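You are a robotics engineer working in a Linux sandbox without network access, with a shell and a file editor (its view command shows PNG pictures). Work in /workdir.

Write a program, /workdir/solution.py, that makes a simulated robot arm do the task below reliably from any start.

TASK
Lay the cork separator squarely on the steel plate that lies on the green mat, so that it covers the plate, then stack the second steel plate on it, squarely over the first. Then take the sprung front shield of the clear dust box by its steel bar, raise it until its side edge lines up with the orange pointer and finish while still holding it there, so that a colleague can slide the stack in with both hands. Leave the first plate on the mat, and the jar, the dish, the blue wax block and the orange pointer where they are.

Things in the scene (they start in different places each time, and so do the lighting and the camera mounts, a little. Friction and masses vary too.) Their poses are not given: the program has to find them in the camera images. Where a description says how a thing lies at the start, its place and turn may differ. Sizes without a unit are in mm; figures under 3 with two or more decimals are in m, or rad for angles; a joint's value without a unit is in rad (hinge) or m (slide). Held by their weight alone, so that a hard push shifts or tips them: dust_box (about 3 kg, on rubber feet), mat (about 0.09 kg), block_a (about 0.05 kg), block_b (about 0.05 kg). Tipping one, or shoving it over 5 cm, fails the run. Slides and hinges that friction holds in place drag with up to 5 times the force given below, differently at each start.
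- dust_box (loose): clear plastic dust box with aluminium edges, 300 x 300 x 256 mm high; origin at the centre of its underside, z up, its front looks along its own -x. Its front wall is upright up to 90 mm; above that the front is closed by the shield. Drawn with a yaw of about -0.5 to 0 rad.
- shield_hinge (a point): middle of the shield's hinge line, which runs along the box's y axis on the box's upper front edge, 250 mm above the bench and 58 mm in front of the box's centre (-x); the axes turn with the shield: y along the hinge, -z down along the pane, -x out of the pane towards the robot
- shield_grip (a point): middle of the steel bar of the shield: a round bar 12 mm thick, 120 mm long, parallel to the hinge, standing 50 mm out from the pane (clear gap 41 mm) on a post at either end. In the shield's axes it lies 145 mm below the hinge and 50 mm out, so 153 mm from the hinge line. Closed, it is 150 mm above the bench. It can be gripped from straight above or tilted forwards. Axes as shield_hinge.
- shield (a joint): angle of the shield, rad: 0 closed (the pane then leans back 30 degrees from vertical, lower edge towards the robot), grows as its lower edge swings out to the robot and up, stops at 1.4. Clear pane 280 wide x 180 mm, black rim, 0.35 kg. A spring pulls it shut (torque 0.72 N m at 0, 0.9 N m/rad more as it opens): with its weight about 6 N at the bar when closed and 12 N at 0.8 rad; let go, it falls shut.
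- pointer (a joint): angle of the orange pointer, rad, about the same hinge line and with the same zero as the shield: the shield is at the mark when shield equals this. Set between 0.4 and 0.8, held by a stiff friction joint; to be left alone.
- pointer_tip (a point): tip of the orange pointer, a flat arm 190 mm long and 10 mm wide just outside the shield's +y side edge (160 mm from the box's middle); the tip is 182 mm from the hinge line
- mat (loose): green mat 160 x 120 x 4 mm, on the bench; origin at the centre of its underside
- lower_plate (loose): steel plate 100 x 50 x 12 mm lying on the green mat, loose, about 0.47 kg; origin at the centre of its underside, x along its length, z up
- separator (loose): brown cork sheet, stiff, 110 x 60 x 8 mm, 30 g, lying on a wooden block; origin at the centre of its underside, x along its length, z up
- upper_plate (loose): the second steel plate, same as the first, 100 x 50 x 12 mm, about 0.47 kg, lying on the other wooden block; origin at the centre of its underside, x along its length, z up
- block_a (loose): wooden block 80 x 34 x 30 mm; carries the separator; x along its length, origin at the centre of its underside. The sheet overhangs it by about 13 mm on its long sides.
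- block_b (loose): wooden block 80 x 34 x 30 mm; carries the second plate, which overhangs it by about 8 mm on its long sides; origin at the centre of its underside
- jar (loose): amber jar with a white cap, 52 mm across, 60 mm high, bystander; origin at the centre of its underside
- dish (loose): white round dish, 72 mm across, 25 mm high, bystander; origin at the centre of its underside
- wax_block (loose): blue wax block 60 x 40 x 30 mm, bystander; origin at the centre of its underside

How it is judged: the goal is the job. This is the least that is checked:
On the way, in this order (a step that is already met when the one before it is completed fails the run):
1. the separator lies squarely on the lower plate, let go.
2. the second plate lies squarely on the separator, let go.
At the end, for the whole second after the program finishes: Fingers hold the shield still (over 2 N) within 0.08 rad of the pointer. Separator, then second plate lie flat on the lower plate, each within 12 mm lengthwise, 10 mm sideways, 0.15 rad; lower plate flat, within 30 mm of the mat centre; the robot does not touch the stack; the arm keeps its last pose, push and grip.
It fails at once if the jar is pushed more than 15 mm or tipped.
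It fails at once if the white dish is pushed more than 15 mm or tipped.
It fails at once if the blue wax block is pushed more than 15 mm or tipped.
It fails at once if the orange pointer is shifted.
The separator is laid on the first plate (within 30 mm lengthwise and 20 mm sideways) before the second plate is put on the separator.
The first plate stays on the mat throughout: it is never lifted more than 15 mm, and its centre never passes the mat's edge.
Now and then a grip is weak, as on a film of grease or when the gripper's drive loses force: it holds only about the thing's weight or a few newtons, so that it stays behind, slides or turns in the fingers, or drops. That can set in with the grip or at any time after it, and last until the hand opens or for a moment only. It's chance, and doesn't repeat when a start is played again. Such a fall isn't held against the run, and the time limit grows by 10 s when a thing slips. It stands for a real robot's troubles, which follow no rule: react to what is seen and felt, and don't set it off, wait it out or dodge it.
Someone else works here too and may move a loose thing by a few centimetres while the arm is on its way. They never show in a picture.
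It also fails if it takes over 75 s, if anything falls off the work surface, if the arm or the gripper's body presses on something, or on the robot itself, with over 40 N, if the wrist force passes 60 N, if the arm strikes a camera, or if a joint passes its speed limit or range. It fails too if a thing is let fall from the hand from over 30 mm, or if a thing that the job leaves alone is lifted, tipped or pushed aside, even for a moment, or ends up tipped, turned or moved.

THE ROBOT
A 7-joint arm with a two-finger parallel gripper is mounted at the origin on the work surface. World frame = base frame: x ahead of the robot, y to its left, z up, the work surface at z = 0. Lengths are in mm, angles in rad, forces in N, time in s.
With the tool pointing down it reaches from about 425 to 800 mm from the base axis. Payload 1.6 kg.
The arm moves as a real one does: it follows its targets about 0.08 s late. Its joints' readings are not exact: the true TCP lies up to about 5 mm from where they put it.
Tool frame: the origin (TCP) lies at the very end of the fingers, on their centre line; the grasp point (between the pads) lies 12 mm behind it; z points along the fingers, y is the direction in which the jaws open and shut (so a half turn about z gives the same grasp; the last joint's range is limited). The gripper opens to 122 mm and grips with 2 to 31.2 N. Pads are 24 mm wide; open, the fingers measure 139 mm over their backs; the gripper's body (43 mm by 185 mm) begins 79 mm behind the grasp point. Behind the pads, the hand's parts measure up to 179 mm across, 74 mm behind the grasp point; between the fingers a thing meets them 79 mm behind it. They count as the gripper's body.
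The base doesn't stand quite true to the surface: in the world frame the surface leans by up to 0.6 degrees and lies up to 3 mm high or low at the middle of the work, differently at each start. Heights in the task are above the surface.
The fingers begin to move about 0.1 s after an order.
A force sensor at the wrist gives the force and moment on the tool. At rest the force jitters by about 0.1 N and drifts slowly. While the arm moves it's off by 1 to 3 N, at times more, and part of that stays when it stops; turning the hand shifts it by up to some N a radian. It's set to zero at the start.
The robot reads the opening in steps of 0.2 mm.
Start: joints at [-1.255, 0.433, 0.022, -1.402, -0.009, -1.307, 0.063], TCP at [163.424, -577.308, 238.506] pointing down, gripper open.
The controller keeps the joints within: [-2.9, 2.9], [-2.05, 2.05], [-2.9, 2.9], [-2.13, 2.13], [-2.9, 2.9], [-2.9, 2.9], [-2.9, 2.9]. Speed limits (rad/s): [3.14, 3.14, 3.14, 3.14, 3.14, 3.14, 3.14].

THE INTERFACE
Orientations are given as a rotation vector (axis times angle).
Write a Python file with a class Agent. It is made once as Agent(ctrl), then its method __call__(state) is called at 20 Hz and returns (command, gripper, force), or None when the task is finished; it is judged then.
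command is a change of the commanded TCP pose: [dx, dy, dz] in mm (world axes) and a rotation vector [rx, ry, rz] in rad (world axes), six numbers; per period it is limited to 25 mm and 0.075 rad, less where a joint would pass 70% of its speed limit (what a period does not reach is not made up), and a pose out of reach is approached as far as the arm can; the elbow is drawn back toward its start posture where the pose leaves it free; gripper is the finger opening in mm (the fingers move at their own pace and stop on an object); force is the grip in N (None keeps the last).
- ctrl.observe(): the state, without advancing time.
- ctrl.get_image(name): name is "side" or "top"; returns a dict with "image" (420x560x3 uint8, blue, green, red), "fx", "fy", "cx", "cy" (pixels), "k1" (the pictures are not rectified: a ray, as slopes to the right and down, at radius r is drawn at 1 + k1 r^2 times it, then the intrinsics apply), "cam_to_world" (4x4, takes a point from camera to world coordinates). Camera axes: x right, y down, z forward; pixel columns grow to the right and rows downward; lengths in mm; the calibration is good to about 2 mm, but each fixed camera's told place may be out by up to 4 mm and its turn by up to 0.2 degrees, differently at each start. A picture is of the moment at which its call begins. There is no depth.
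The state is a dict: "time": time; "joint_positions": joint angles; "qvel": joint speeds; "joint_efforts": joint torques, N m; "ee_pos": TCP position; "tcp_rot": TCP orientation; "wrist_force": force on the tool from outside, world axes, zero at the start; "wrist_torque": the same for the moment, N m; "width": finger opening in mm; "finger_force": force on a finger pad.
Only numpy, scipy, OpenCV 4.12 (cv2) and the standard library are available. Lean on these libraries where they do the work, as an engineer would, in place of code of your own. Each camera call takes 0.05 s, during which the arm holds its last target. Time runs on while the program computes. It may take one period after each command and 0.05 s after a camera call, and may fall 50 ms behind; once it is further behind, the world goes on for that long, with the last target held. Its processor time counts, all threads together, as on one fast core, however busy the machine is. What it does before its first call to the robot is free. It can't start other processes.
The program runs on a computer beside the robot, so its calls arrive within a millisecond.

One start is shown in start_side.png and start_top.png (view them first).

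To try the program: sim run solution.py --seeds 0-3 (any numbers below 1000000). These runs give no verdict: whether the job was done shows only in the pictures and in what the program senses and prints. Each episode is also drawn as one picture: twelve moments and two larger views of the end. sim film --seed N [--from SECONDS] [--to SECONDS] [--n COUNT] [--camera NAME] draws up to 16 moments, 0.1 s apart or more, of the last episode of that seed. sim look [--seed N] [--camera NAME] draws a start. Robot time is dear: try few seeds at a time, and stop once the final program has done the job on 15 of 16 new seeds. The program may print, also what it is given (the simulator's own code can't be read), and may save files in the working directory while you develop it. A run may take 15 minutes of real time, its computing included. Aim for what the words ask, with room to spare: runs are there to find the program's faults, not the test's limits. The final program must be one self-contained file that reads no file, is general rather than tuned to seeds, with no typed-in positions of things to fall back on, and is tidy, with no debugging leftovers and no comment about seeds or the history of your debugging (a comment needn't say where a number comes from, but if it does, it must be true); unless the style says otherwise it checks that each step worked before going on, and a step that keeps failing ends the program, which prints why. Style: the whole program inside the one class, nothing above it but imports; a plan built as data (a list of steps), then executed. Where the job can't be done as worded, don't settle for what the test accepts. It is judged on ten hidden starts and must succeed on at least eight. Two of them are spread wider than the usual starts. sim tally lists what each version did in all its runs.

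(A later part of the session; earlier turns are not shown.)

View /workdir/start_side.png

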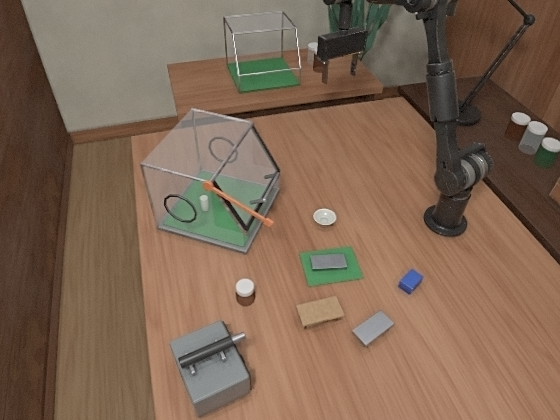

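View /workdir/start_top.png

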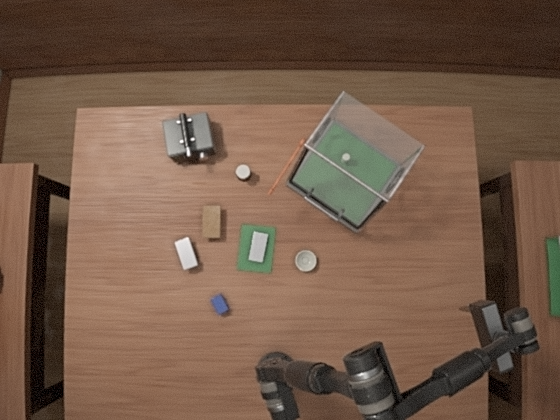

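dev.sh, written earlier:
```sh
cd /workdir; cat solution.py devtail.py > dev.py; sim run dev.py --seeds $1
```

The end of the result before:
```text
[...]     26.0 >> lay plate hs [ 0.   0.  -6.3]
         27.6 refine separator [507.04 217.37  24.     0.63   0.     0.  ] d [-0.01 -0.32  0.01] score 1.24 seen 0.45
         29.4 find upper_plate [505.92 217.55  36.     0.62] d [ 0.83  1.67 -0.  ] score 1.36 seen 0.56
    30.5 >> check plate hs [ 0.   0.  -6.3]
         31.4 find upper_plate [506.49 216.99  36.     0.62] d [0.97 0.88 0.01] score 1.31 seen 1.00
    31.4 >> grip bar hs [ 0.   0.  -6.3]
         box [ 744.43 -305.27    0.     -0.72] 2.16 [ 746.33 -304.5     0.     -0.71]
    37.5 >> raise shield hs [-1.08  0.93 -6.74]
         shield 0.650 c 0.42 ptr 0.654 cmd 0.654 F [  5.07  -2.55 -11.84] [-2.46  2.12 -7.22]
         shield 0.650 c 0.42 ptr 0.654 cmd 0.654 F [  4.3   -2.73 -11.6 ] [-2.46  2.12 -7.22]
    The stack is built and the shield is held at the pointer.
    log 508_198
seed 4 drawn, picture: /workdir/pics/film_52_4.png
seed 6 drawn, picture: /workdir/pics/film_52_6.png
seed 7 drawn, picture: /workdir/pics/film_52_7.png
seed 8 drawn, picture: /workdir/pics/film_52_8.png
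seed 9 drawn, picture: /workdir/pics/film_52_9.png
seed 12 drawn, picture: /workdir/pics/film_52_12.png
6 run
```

```bash
cd /workdir; python3 - <<'E'
from ed import *
rep('''            self.hide(views, self.solid(name))
            lower, score, seen = self.find(views, "lower_plate", goal, self.poses["lower_plate"][2], 70)
            if score > self.GOOD_FIT and seen > 0.2:''','''            self.hide(views, self.solid("separator"))
            self.hide(views, self.solid("upper_plate"))
            lower, score, seen = self.find(views, "lower_plate", goal, self.poses["lower_plate"][2], 45)
            if score > self.GOOD_FIT and seen > 0.2 and np.linalg.norm(lower[:2] - goal[:2]) < 50:''')
rep('''        moved = self.resight(name)
        self.require(moved is not None and moved < 12, f"the {name} has moved")''','''        moved = self.resight(name)
        self.require(moved is None or moved < 12, f"the {name} has moved")''')
rep("tilted_score > 1.1 * score and np.abs(tilted[4:]).max() > 0.1","tilted_score > 1.03 * score and np.abs(tilted[4:]).max() > 0.08")
save()
E
sh dev.sh 6,8 "(474,71):('drop','upper_plate',75),(480,44):('weak','upper_plate',230)" | grep -v " 0.1 find" | awk '/^seed/{p=0;print} /INJECT/{p=1} p'; cat solution.py
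```

```text
seed 6: stopped at 85.00 s: out of time (85.0 s, 3.57 s of it while the program computed)
    25.1 INJECT
    25.6 s, lay plate: the upper_plate slipped out of the fingers
    26.1 >> check plate hs [ 0.    0.   -7.24]
         27.0 find upper_plate [472.11  74.49  36.    -0.12] d [ 3.91 12.53 -0.01] score 0.96 seen 1.00
    27.0 s, check plate: the upper_plate does not lie squarely
    27.0 >> pick plate hs [ 0.    0.   -7.24]
         28.2 refine upper_plate [466.93  60.14  25.37  -0.13   0.06  -0.39] d [-0.61  1.08 -0.04] score 0.70 seen 1.00
         grasp (0, 0, np.float64(1.5707963267948966))
         30.8 refine upper_plate [466.57  61.19  25.37  -0.16   0.06  -0.39] d [-0.5   0.93 -0.03] score 0.82 seen 0.78
         grasp (0, 0, np.float64(1.5707963267948966))
         34.2 refine upper_plate [465.97  60.77  25.37  -0.16   0.06  -0.39] d [-1.04  0.48 -0.02] score 1.19 seen 0.89
    37.8 >> lay plate hs [ 0.    0.   -7.24]
         38.0 refine separator [463.64  62.2   24.    -0.11   0.     0.  ] d [-4.    0.32  0.01] score 0.00 seen 0.55
         38.0 find separator [475.53 122.    24.    -0.08] d [ 0.98 61.09  0.04] score 0.56 seen 1.00
         39.5 refine separator [465.06  60.86  24.    -0.08   0.     0.  ] d [-2.45 -0.85  0.03] score 0.00 seen 1.00
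         39.5 find separator [476.96 126.81  24.    -0.2 ] d [ 1.84 66.03 -0.09] score 0.43 seen 1.00
    39.5 s, lay plate: cannot see the separator
    45.4 >> check plate hs [ 0.    0.   -7.24]
         46.3 find upper_plate [467.55  86.2   36.    -0.12] d [-1.93 23.66 -0.01] score 0.37 seen 1.00
    46.3 s, check plate: cannot see the upper_plate on the stack
    46.3 >> pick plate hs [ 0.    0.   -7.24]
         48.5 refine upper_plate [461.72  67.97  18.21  -0.11  -0.03   0.23] d [-0.01  0.22  0.01] score 1.07 seen 1.00
         48.5 find separator [486.44  82.74  24.     1.29] d [17.24 22.32  1.4 ] score 0.11 seen 1.00
    48.5 s, pick plate: the separator has been knocked
    48.5 >> pick separator hs [ 0.    0.   -7.24]
         49.1 refine separator [476.39 121.13  22.88  -0.13   0.03   0.  ] d [-0.02  0.09 -0.01] score 0.71 seen 1.00
         grasp (0, 0, np.float64(1.5707963267948966))
         52.3 refine separator [476.68 122.66  22.91  -0.11   0.     0.  ] d [0.08 1.65 0.02] score 0.52 seen 1.00
         52.3 find separator [475.21 122.68  22.91  -0.13] d [-1.38  1.49 -0.  ] score 0.55 seen 0.95
         53.3 refine separator [476.05 121.61  22.91  -0.11   0.     0.  ] d [-0.41  0.52  0.02] score 0.77 seen 1.00
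         53.3 find separator [476.28 121.59  22.91  -0.11] d [-0.18  0.54  0.02] score 0.77 seen 1.00
    53.3 s: taking fresh aim at the separator
         grasp (0, 0, np.float64(1.5707963267948966))
         54.4 refine separator [477.03 122.5   22.91  -0.12   0.     0.  ] d [0.44 1.53 0.  ] score 0.54 seen 1.00
         54.4 find separator [477.03 122.26  22.91  -0.12] d [0.48 1.29 0.  ] score 0.55 seen 1.00
         55.4 refine separator [475.79 121.67  22.91  -0.11   0.     0.  ] d [-0.67  0.55  0.02] score 0.77 seen 1.00
         55.4 find separator [476.16 121.61  22.91  -0.11] d [-0.3   0.54  0.02] score 0.77 seen 1.00
    55.4 s: taking fresh aim at the separator
         grasp (0, 0, np.float64(1.5707963267948966))
         56.4 refine separator [476.62 122.38  22.91  -0.11   0.     0.  ] d [0.06 1.36 0.02] score 0.54 seen 1.00
         56.4 find separator [476.03 122.64  22.91  -0.11] d [-0.56  1.55  0.01] score 0.54 seen 1.00
         57.5 refine separator [475.31 121.64  22.91  -0.12   0.     0.  ] d [-1.15  0.46  0.01] score 0.77 seen 1.00
         57.5 find separator [475.94 121.5   22.91  -0.12] d [-0.51  0.41  0.  ] score 0.77 seen 1.00
    57.5 s: taking fresh aim at the separator
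         grasp (0, 0, np.float64(1.5707963267948966))
         58.5 refine separator [476.66 122.38  22.91  -0.11   0.     0.  ] d [0.09 1.37 0.01] score 0.55 seen 1.00
         58.5 find separator [476.65 122.31  22.91  -0.11] d [0.1  1.3  0.01] score 0.55 seen 1.00
         59.5 refine separator [476.   121.53  22.91  -0.11   0.     0.  ] d [-0.45  0.44  0.01] score 0.78 seen 1.00
         59.5 find separator [475.92 121.44  22.91  -0.11] d [-0.52  0.35  0.01] score 0.78 seen 1.00
    59.5 s: taking fresh aim at the separator
    59.5 s, pick separator: cannot get a steady sight of the separator
    59.5 >> pick separator hs [ 0.    0.   -7.24]
         61.7 refine separator [476.37 121.04  23.41  -0.13   0.04   0.03] d [ 0.14 -0.26 -0.01] score 0.73 seen 1.00
         grasp (0, 0, np.float64(1.5707963267948966))
         64.9 refine separator [475.24 122.6   23.14  -0.11   0.     0.  ] d [-1.17  1.16  0.01] score 0.55 seen 1.00
         64.9 find separator [475.78 122.46  23.14  -0.1 ] d [-0.62  1.08  0.02] score 0.56 seen 1.00
         66.0 refine separator [475.9  121.96  23.14  -0.11   0.     0.  ] d [-0.44  0.61  0.01] score 0.76 seen 1.00
         66.0 find separator [475.64 121.87  23.14  -0.11] d [-0.69  0.48  0.01] score 0.76 seen 1.00
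    66.0 s: taking fresh aim at the separator
         grasp (0, 0, np.float64(1.5707963267948966))
         67.0 refine separator [476.98 122.56  23.14  -0.12   0.     0.  ] d [ 0.57  1.33 -0.  ] score 0.55 seen 1.00
         67.0 find separator [475.74 122.61  23.14  -0.11] d [-0.67  1.23  0.01] score 0.55 seen 1.00
         68.0 refine separator [475.58 121.82  23.14  -0.11   0.     0.  ] d [-0.74  0.43  0.01] score 0.78 seen 1.00
         68.0 find separator [475.81 121.75  23.14  -0.11] d [-0.5   0.39  0.01] score 0.78 seen 1.00
    68.0 s: taking fresh aim at the separator
         grasp (0, 0, np.float64(1.5707963267948966))
         69.0 refine separator [475.94 122.56  23.14  -0.1    0.     0.  ] d [-0.47  1.2   0.01] score 0.56 seen 1.00
         69.0 find separator [475.77 122.5   23.14  -0.1 ] d [-0.63  1.12  0.02] score 0.56 seen 1.00
         70.1 refine separator [476.29 121.68  23.14  -0.11   0.     0.  ] d [-0.02  0.37  0.01] score 0.77 seen 1.00
         70.1 find separator [476.62 121.66  23.14  -0.11] d [0.31 0.4  0.01] score 0.77 seen 1.00
    70.1 s: taking fresh aim at the separator
         grasp (0, 0, np.float64(1.5707963267948966))
         71.1 refine separator [475.95 122.38  23.14  -0.11   0.     0.  ] d [-0.44  1.03  0.01] score 0.56 seen 1.00
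         71.1 find separator [475.69 122.44  23.14  -0.11] d [-0.7   1.05  0.01] score 0.57 seen 1.00
    log 474_71
         72.2 refine separator [476.24 121.64  23.14  -0.12   0.     0.  ] d [-0.06  0.33  0.  ] score 0.78 seen 1.00
         72.2 find separator [476.17 121.8   23.14  -0.11] d [-0.15  0.48  0.  ] score 0.78 seen 1.00
    72.2 s: taking fresh aim at the separator
    72.2 s, pick separator: cannot get a steady sight of the separator
    72.2 >> pick separator hs [ 0.    0.   -7.24]
         74.4 refine separator [476.16 121.13  22.92  -0.14   0.03   0.  ] d [-0.08  0.18 -0.01] score 0.71 seen 1.00
         grasp (0, 0, np.float64(1.5707963267948966))
    log 474_71
         77.6 refine separator [475.59 122.8   22.52  -0.11   0.     0.  ] d [-0.85  1.77  0.01] score 0.52 seen 1.00
         77.6 find separator [475.45 122.54  22.52  -0.12] d [-0.96  1.49  0.  ] score 0.54 seen 0.95
         78.7 refine separator [475.54 121.82  22.52  -0.11   0.     0.  ] d [-0.77  0.78  0.02] score 0.74 seen 1.00
         78.7 find separator [475.73 121.67  22.52  -0.1 ] d [-0.57  0.66  0.02] score 0.74 seen 1.00
    78.7 s: taking fresh aim at the separator
         grasp (0, 0, np.float64(1.5707963267948966))
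         79.7 refine separator [476.49 122.49  22.52  -0.12   0.     0.  ] d [0.08 1.57 0.  ] score 0.53 seen 1.00
         79.7 find separator [476.03 122.85  22.52  -0.12] d [-0.42  1.87  0.01] score 0.52 seen 1.00
         80.7 refine separator [476.03 121.43  22.52  -0.11   0.     0.  ] d [-0.25  0.46  0.01] score 0.77 seen 1.00
         80.7 find separator [476.05 121.24  22.52  -0.11] d [-0.2   0.28  0.01] score 0.78 seen 1.00
    80.7 s: taking fresh aim at the separator
         grasp (0, 0, np.float64(1.5707963267948966))
         81.7 refine separator [476.54 122.6   22.52  -0.12   0.     0.  ] d [0.13 1.69 0.  ] score 0.53 seen 1.00
         81.7 find separator [476.15 122.73  22.52  -0.12] d [-0.28  1.76  0.  ] score 0.52 seen 1.00
    log 474_71
         82.8 refine separator [475.94 121.42  22.52  -0.11   0.     0.  ] d [-0.33  0.44  0.01] score 0.75 seen 1.00
         82.8 find separator [476.32 121.37  22.52  -0.11] d [0.05 0.44 0.01] score 0.75 seen 1.00
    82.8 s: taking fresh aim at the separator
         grasp (0, 0, np.float64(1.5707963267948966))
         83.8 refine separator [476.88 122.47  22.52  -0.11   0.     0.  ] d [0.48 1.6  0.01] score 0.53 seen 1.00
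         83.8 find separator [476.91 122.31  22.52  -0.12] d [0.52 1.44 0.  ] score 0.54 seen 1.00
         84.8 refine separator [476.02 121.25  22.52  -0.11   0.     0.  ] d [-0.22  0.28  0.01] score 0.77 seen 1.00
         84.8 find separator [476.15 121.32  22.52  -0.11] d [-0.1   0.36  0.01] score 0.77 seen 1.00
    84.8 s: taking fresh aim at the separator
    84.8 s, pick separator: cannot get a steady sight of the separator
    84.8 >> pick separator hs [ 0.    0.   -7.24]
seed 8: stopped at 75.00 s: out of time (75.0 s, 2.87 s of it while the program computed)
    27.5 INJECT
    27.7 s, lay plate: the upper_plate slipped out of the fingers
    28.3 >> check plate hs [ 0.    0.   -2.84]
         29.2 find upper_plate [426.1  105.27  36.     1.12] d [-48.25  30.98   1.3 ] score 0.28 seen 1.00
    29.2 s, check plate: cannot see the upper_plate on the stack
    29.2 >> pick plate hs [ 0.    0.   -2.84]
         30.8 refine upper_plate [379.47 123.9   12.41   1.52   0.01  -0.07] d [-0.13  0.03  0.01] score 1.36 seen 1.00
         30.8 find separator [488.01  49.17  24.    -0.37] d [ 22.66 -13.2   -0.19] score 0.85 seen 1.00
    30.8 s, pick plate: the separator has been knocked
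    30.8 >> pick separator hs [ 0.    0.   -2.84]
         31.8 refine separator [487.6   48.84  20.13  -0.39   0.01   0.11] d [-0.07 -0.33 -0.02] score 0.89 seen 1.00
         34.0 refine separator [488.66  48.36  20.13  -0.38   0.01   0.11] d [ 1.17 -0.04  0.01] score 0.84 seen 0.80
         37.2 refine separator [488.16  48.53  20.13  -0.38   0.01   0.11] d [ 0.63 -0.07  0.  ] score 0.82 seen 0.70
    40.0 s, pick separator: the fingers did not shut on the separator
    41.0 >> pick separator hs [ 0.    0.   -2.84]
         43.1 refine separator [492.47  56.34  21.33  -0.36   0.02   0.07] d [-0.03  0.14 -0.01] score 0.93 seen 1.00
         45.4 refine separator [493.59  55.37  22.96  -0.35   0.     0.  ] d [ 1.36 -0.38  0.  ] score 0.96 seen 0.85
         48.7 refine separator [493.31  55.38  22.96  -0.35   0.     0.  ] d [ 1.09 -0.47  0.  ] score 0.84 seen 0.70
         48.7 find separator [493.71  55.24  22.96  -0.35] d [ 1.52 -0.47  0.  ] score 0.86 seen 0.70
    52.0 >> lay separator hs [ 0.    0.   -2.84]
         52.6 refine lower_plate [467.95  65.92  16.    -0.17   0.     0.  ] d [-0.06 -0.29  0.01] score 1.58 seen 0.56
         54.5 find separator [465.98  63.73  24.    -0.18] d [-1.61 -2.8  -0.  ] score 0.79 seen 0.55
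    55.6 >> check separator hs [ 0.    0.   -2.84]
         56.5 find separator [466.97  62.92  24.    -0.18] d [-0.49 -3.42  0.  ] score 0.82 seen 1.00
         56.5 find lower_plate [465.22  91.62  16.    -0.24] d [-7.32 24.51 -0.06] score 0.69 seen 0.44
    56.5 s, check separator: the lower plate is not covered
    56.5 >> pick separator hs [ 0.    0.   -2.84]
         57.8 refine separator [466.07  62.24  21.61  -0.18   0.01   0.07] d [-0.17  0.18 -0.  ] score 0.97 seen 1.00
         60.1 refine separator [465.69  61.74  22.63  -0.17   0.     0.  ] d [-0.45 -0.38  0.  ] score 0.91 seen 0.85
         62.7 refine separator [464.91  61.81  22.63  -0.16   0.     0.  ] d [-1.23 -0.45  0.01] score 0.83 seen 0.70
         62.7 find separator [464.66  61.92  22.63  -0.17] d [-1.5  -0.37  0.01] score 0.87 seen 0.70
    66.0 >> lay separator hs [ 0.    0.   -2.84]
         66.6 refine lower_plate [465.29  92.44  16.    -0.25   0.     0.  ] d [-0.12  0.82 -0.01] score 0.53 seen 0.56
         66.6 find lower_plate [381.36 125.44  16.     1.53] d [-89.47  13.1   -1.38] score 1.51 seen 0.89
    66.6 s: taking fresh aim at the lower_plate
         69.3 refine lower_plate [379.96 125.29  16.     1.5    0.     0.  ] d [-0.22  1.39 -0.02] score 1.64 seen 0.44
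    log 480_44
         71.4 find separator [377.46 125.56  24.     1.53] d [-0.06  3.9   0.  ] score 0.97 seen 0.60
         73.3 find separator [382.8  126.76  24.     1.53] d [ 1.38 -1.39  0.  ] score 0.89 seen 0.65
    74.4 >> check separator hs [-3.9   0.17 -2.84]
seed 6 drawn, picture: /workdir/pics/film_54_6.png
seed 8 drawn, picture: /workdir/pics/film_54_8.png
import cv2
import numpy as np
from scipy.optimize import minimize
from scipy.spatial.transform import Rotation


class Agent:
    """Stacks cork and steel on the first plate, then holds the shield at the pointer.

    Lengths are in mm. A pose is [x, y, z, yaw, pitch, roll]; for a flat thing it is
    that of the middle of its top face, for the dust box that of its origin.
    """

    class Failure(Exception):
        """A step did not work; `resume` may name a step to go back to instead of the usual one."""

        def __init__(self, complaint, resume=None):
            super().__init__(complaint)
            self.resume = resume

    # length, width, thickness and colour class of the flat things
    SHAPES = {
        "mat": (160, 120, 4, "green"),
        "lower_plate": (100, 50, 12, "grey"),
        "separator": (110, 60, 8, "brown"),
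        "upper_plate": (100, 50, 12, "grey"),
    }
    BLOCK = (80, 34, 30)
    FLOOR_HALF, FLOOR_HEIGHT = 137, 12
    HINGE = np.array([-58.0, 0.0, 250.0])
    SHIELD_LEAN = np.pi / 6
    BAR = np.array([-50.0, 0.0, -145.0])
    # the shield's black rim as lines in its axes
    RIM = np.linspace([[0, 138, -30], [0, -138, -30], [0, -125, -180]],
                      [[0, 138, -170], [0, -138, -170], [0, 125, -180]], 24, axis=1)
    # the hand in the tool frame: centre and half sizes of its body and its wrist
    HAND = [((0, 0, -126), (22, 93, 40)), ((0, 0, -236), (25, 25, 70))]
    ALL_YAWS = np.radians(np.arange(-90, 90, 6))
    DOWN = np.array([0.0, 0.0, -1.0])
    PERIOD = 0.05
    HOVER, HIGH = 85, 310
    BAR_TILT = 0.3
    FULL_GRIP = 31
    GOOD_FIT, CLEAR_FIT = 0.68, 0.9
    STILL = 3.5  # a thing seen to move less than this is taken to be where it was
    ATTEMPTS = 4

    def __init__(self, ctrl):
        self.ctrl = ctrl
        self.state = None
        self.pos = self.rot = None  # where the TCP is meant to be
        self.opening, self.grip = 60, 10
        self.held = None  # name and width of what the fingers hold
        self.grasp = None  # shift along the piece, lean and spin of the hand, depth of the fingertips
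        self.camera_shift = {"top": np.zeros(3), "side": np.zeros(3)}
< truncated lines 209-820 >
...              yield from self.step_back()
                self.require(self.resight(name) is not None, f"cannot see the {name}")
            elif moved < self.STILL:
                return
            print(f"{self.state['time']:.1f} s: taking fresh aim at the {name}")
        raise self.Failure(f"cannot get a steady sight of the {name}")

    def step_back(self):
        """Takes the hand up to where the side camera sees all that lies under it."""
        yield from self.travel(np.r_[self.pos[:2], 220], self.rot)
        yield from self.wait(0.1)

    def stand_aside(self, name, swing):
        """Takes the arm high and near the base, swung by this angle from the way to a thing."""
        bearing = np.arctan2(self.poses[name][1], self.poses[name][0]) + swing
        yield from self.travel(np.array([400 * np.cos(bearing), 400 * np.sin(bearing), self.HIGH]),
                               Rotation.from_euler("ZX", [0, np.pi]))

    def locate(self, name, views):
        """Searches the bench for a piece that may lie anyhow; returns whether it was found."""
        centre = (self.poses[name][:3] + self.poses["mat"]) / 2
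        radius = np.linalg.norm(self.poses[name][:2] - centre[:2]) + 170
        fits = [self.refine(views, name, start, (0, 1, 2, 3)) for z in (12, 26, 40)
                for start in self.candidates(views, name, centre, z, radius, 3, self.ALL_YAWS)]
        fits = [fit for fit in fits
                if name == "separator" or np.linalg.norm(fit[0][:3] - self.poses["lower_plate"][:3]) > 10]
        if not fits:
            return False
        level, score, _ = max(fits, key=lambda fit: fit[1] * np.sqrt(fit[2]))
        tilted, tilted_score, _ = self.refine(views, name, level, range(6))
        if tilted_score < self.GOOD_FIT:
            return False
        is_tilted = tilted_score > 1.03 * score and np.abs(tilted[4:]).max() > 0.08
        self.poses[name] = tilted if is_tilted else level
        return True

    def take_stock(self, name):
        """Finds a stray piece with the arm out of the way; returns the obstacles round it.

        A falling plate may have knocked the separator, which then has to be laid again first.
        """
        yield from self.stand_aside("mat", -0.45)
        views = self.look()
        found = self.locate(name, views)
        over_stack = self.poses[name][:3] - self.poses["lower_plate"][:3]
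        if name == "upper_plate" and not (found and np.hypot(*over_stack[:2]) < 70 and over_stack[2] > 6):
            goal = self.goal("separator")
            self.poses["separator"], score, _ = self.find(views, "separator", goal, goal[2], 30)
            if score < self.GOOD_FIT or not self.lies_squarely("separator"):
                raise self.Failure("the separator has been knocked", resume="pick separator")
        self.require(found, f"cannot find the {name}")
        return self.obstacles_near(name, views)

    def pick(self, name):
        """Feels for the top of a piece, grips it and lifts it."""
        length, width, thickness, _ = self.SHAPES[name]
        on_block = name in self.on_block
        self.on_block.discard(name)
        self.opening = 24
        obstacles = np.empty((0, 3)) if on_block else (yield from self.take_stock(name))

        def aim():
            pose = self.facing(self.poses[name], self.goal(name)[3])
            return pose, self.choose_grasp(name, pose, obstacles)

        def hover():
            pose, grasp = aim()
            return self.hover_pose(pose, (*grasp, 0))

        yield from self.approach(name, hover)
        pose, grasp = aim()
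        span = length if grasp[2] else width
        down = self.turn(pose).apply(self.DOWN)
        yield from self.move(*self.tool_pose(pose, (*grasp, -13)), limit=8)
        yield from self.settle()
        self.require((yield from self.touch(down, self.pos + 26 * down)), f"felt no {name}")
        height_error = (self.state["ee_pos"] - self.tool_pose(pose, (*grasp, 0))[0]) @ down / down[2]
        if on_block:
            self.hand_shift[2] -= height_error
        else:
            pose[2] += height_error
        yield from self.lift_off(-down, 12 if on_block else 30)
        yield from self.fingers(min(span + 28, 122))
        moved = self.resight(name)
        self.require(moved is None or moved < 12, f"the {name} has moved")
        pose = self.facing(np.r_[self.poses[name][:2], pose[2], self.poses[name][3:]], pose[3])
        top, rot = self.tool_pose(pose, (*grasp, 0))
        yield from self.move(top - (10 if on_block else 27) * down, rot, limit=8)
        yield from self.rest(0.5)
        yield from self.touch(down, top + (thickness - 2) * down)
        depth = (self.state["ee_pos"] - top) @ down
        if depth < 3.5:
            self.bumps += [top + self.hand_shift + rot.apply([x, y * (span / 2 + 15), 0]) for x in (-12, 12) for y in (-1, 1)]
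            raise self.Failure(f"the fingers do not get down beside the {name}")
        yield from self.fingers(0, self.FULL_GRIP)
        self.require(abs(self.state["width"] - span) < 4, f"the fingers did not shut on the {name}")
        self.bumps = []
        self.held, self.grasp = (name, span), np.array([*grasp, depth])
        yield from self.move(*self.hover_pose(pose, self.grasp))

    def held_solid(self):
        length, width, thickness, _ = self.SHAPES[self.held[0]]
        shift, lean, spin, depth = self.grasp
        turn = self.rot * Rotation.from_euler("ZYX", [spin, lean, np.pi]).inv()
        corners = self.corners((-shift, 0, depth - thickness / 2), np.array([length, width, thickness]) / 2)
        return self.state["ee_pos"] + self.hand_shift + turn.apply(corners)

    def place(self, name, support):
        """Sets the held piece down by touch, squares it up by eye and lets go."""
        before = self.poses[support]
        yield from self.approach(support, lambda: self.hover_pose(self.goal(name), self.grasp))
        if not self.lies_squarely(support):
            yield from self.step_back()
            self.follow_stack(support, before)
            if not self.lies_squarely(support):
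                yield from self.put_aside(name)
                raise self.Failure(f"the {support} no longer lies squarely", resume="pick separator")
            yield from self.travel(*self.hover_pose(self.goal(name), self.grasp))
        goal = self.goal(name)
        pos, rot = self.tool_pose(goal, self.grasp)
        yield from self.move(pos - 9 * self.DOWN, rot, limit=8)
        for corrections_left in (2, 1, 0):
            yield from self.settle()
            self.require((yield from self.touch(self.DOWN, pos + 10 * self.DOWN)), f"the {name} found nothing to rest on")
            pose, score, seen = self.find(self.look(), name, goal, goal[2], 20, yaw=goal[3])
            along, across, _ = self.offset(pose, goal)
            if score < self.GOOD_FIT or seen < 0.33 or np.hypot(along / 4.5, across / 3.3) < 1 or not corrections_left:
                break
            self.grasp[0] -= along
            self.hand_shift += self.turn(goal).apply([0, np.clip(across, -12, 12), 0])
            yield from self.lift_off(-self.DOWN)
            yield from self.move(np.r_[self.tool_pose(goal, self.grasp)[0][:2], self.pos[2]])
        span, self.held, self.poses[name] = self.held[1], None, goal
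        yield from self.fingers(span + 18)
        yield from self.move(*self.hover_pose(goal, self.grasp))

    def put_aside(self, name):
        """Takes the held piece over the nearest bare patch of bench beside the mat."""
        step = 4
        points = self.grid(self.poses["mat"], 0, 330, step)
        bare = np.zeros(points.shape[:2], bool)
        clutter = np.zeros(points.shape[:2], bool)
        for view in self.look([self.held_solid()]):
            clear = self.sample(view, "clear", points) > 0.9
            bare |= clear
            clutter |= clear & (cv2.blur(self.sample(view, "brown", points), (3, 3)) < 0.3)
        for place in self.blocks + [self.poses["separator"]]:
            clutter |= np.linalg.norm(points[..., :2] - place[:2], axis=-1) < 60
        room = step * cv2.distanceTransform((bare & ~clutter).astype(np.uint8), cv2.DIST_L2, 3)
        reach = np.linalg.norm(points, axis=-1)
        usable = points[(room > 70) & (reach > 440) & (reach < 720)]
        for spot in sorted(usable, key=lambda spot: np.linalg.norm(spot[:2] - self.pos[:2]))[::10]:
            pose = self.flat_pose(spot, self.SHAPES[name][2], self.goal(name)[3])
            if self.clearance([self.hover_pose(pose, self.grasp), self.tool_pose(pose, self.grasp)]) > 40:
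                self.poses[name] = pose
                yield from self.travel(*self.hover_pose(pose, self.grasp))
                yield from self.move(*self.hover_pose(pose, self.grasp, 20), limit=8)
                return
        raise self.Failure(f"no room to put the {name} aside")

    def lies_squarely(self, name):
        return (np.abs(self.offset(self.poses[name], self.poses["lower_plate"])) < [8, 6.5, 0.1]).all()

    def follow_stack(self, name, before):
        """If the top piece has moved and left bare mat behind, the lower plate has gone with it."""
        lower, top = self.poses["lower_plate"], self.facing(self.poses[name], before[3])
        points = self.footprint(lower, 92, 42)[None]
        views = self.look([self.solid(name)] + ([self.held_solid()] if self.held else []))
        greenness = np.concatenate([self.sample(view, "floor", points)[self.sample(view, "clear", points) > 0.9]
                                    for view in views])
        if greenness.size > 20 and np.median(greenness) > 0.13:
            lower[[0, 1, 3]] += (top - before)[[0, 1, 3]]

    def inspect(self, name):
        """Checks that a piece lies squarely in the stack, and that the lower plate is still under it."""
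        yield from self.step_back()
        goal, views = self.goal(name), self.look()
        was_laid = self.lies_squarely(name)
        pose, score, _ = self.find(views, name, goal, goal[2], 60, 3)
        self.require(score > self.GOOD_FIT, f"cannot see the {name} on the stack")
        self.poses[name] = pose
        if name == "separator":
            self.hide(views, self.solid("separator"))
            self.hide(views, self.solid("upper_plate"))
            lower, score, seen = self.find(views, "lower_plate", goal, self.poses["lower_plate"][2], 45)
            if score > self.GOOD_FIT and seen > 0.2 and np.linalg.norm(lower[:2] - goal[:2]) < 50:
                self.poses["lower_plate"] = lower
                raise self.Failure("the lower plate is not covered")
        if was_laid and not self.lies_squarely(name):
            self.follow_stack(name, goal)
        self.require(self.lies_squarely(name), f"the {name} does not lie squarely")

    # ------------------------------------------------------------------ shield

    def measure_box(self, views):
        """Finds the box, and the pointer's angle in the side picture."""
        box, score = self.find_box(views)
        self.require(score > 1, "cannot find the dust box")
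        self.side_box, _ = self.fit_box(views[1:], box, 2)
        angle, contrast = self.fit_pointer(views[1], self.side_box)
        self.require(contrast > 10, "cannot find the pointer")
        self.poses["box"], self.pointer = box, angle

    def bar_pose(self, angle, back_off=0):
        """The tool pose that holds the bar of the shield at this angle, turning with it."""
        box = self.poses["box"]
        rot = self.turn(box) * Rotation.from_euler("YZX", [angle - self.BAR_TILT, np.pi / 2, np.pi])
        return self.on_shield(box, angle, self.BAR) - self.hand_shift + rot.apply([0, 0, 15 - back_off]), rot

    def give_way(self, axis, rest_force, threshold):
        """Lets the hand yield along an axis to the force beyond a threshold."""
        force = (self.state["wrist_force"] - rest_force) @ axis
        self.hand_shift -= axis * np.clip(0.08 * (force - np.clip(force, -threshold, threshold)), -1, 1)

    def grip_bar(self):
        """Comes at the bar from above, looks again, and shuts the fingers round it gently."""
        self.opening = 44
        for _ in range(self.ATTEMPTS):
            yield from self.travel(*self.bar_pose(0, 90))
            known = self.poses["box"]
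            box, score = self.fit_box(self.look(), known, 2)
            if score > 1 and (np.abs(self.offset(box, known)) < [5, 5, 0.04]).all():
                break
            print(f"{self.state['time']:.1f} s: the dust box is not where it was")
            yield from self.stand_aside("box", 0.6)
            self.measure_box(self.look())
        yield from self.move(*self.bar_pose(0, 30), limit=8)
        yield from self.settle()
        blocked = yield from self.touch(self.rot.apply([0, 0, 1.0]), self.bar_pose(0)[0], 4)
        self.require(not blocked, "the fingers do not get round the bar")
        self.rest_force = yield from self.mean_force()
        self.grip = 8
        for opening in np.r_[np.linspace(44, 0, 14), np.zeros(6)]:
            self.opening = opening
            self.give_way(self.rot.apply([0, 1.0, 0]), self.rest_force, 1)
            yield from self.send(*self.bar_pose(0))
        yield from self.fingers(0, self.FULL_GRIP)
        self.require(abs(self.state["width"] - 12) < 3, "the fingers did not shut on the bar")
        self.held, self.shield, self.shut_at = ("bar", 12), 0.0, 0.0

    def swing_shield(self, angle):
        """Takes the bar round the hinge, yielding to any pull along the radius."""
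        start, box = self.shield, self.poses["box"]
        for share in self.ease(0.4 + 3 * abs(angle - start)):
            self.shield = start + share * (angle - start)
            hinge, bar = self.on_shield(box, self.shield, [np.zeros(3), self.BAR])
            self.give_way((bar - hinge) / np.linalg.norm(bar - hinge), self.rest_force, 4)
            yield from self.send(*self.bar_pose(self.shield))
            self.require(np.linalg.norm(self.state["wrist_force"] - self.rest_force) < 35, "the shield is stuck")

    def raise_shield(self):
        """Raises the shield until it is seen twice running to stand at the pointer."""
        yield from self.swing_shield(self.pointer)
        previous = np.inf
        for _ in range(8):
            yield from self.wait(0.5)
            angle, contrast = self.fit_shield(self.look()[1], self.side_box)
            self.require(contrast > 0.15, "cannot see the shield")
            self.shut_at = max(self.shield - angle, 0)
            self.require(self.state["finger_force"] > self.FULL_GRIP / 2, "the grip on the bar is weak")
            self.require(self.shut_at < 0.1, "the bar slides in the fingers")
            if abs(angle - self.pointer) > 0.025:
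                yield from self.swing_shield(self.shield + 0.5 * (self.pointer - angle))
            elif abs(angle - previous) < 0.012:
                return
            previous = angle
        raise self.Failure("the shield does not stay at the pointer")
```

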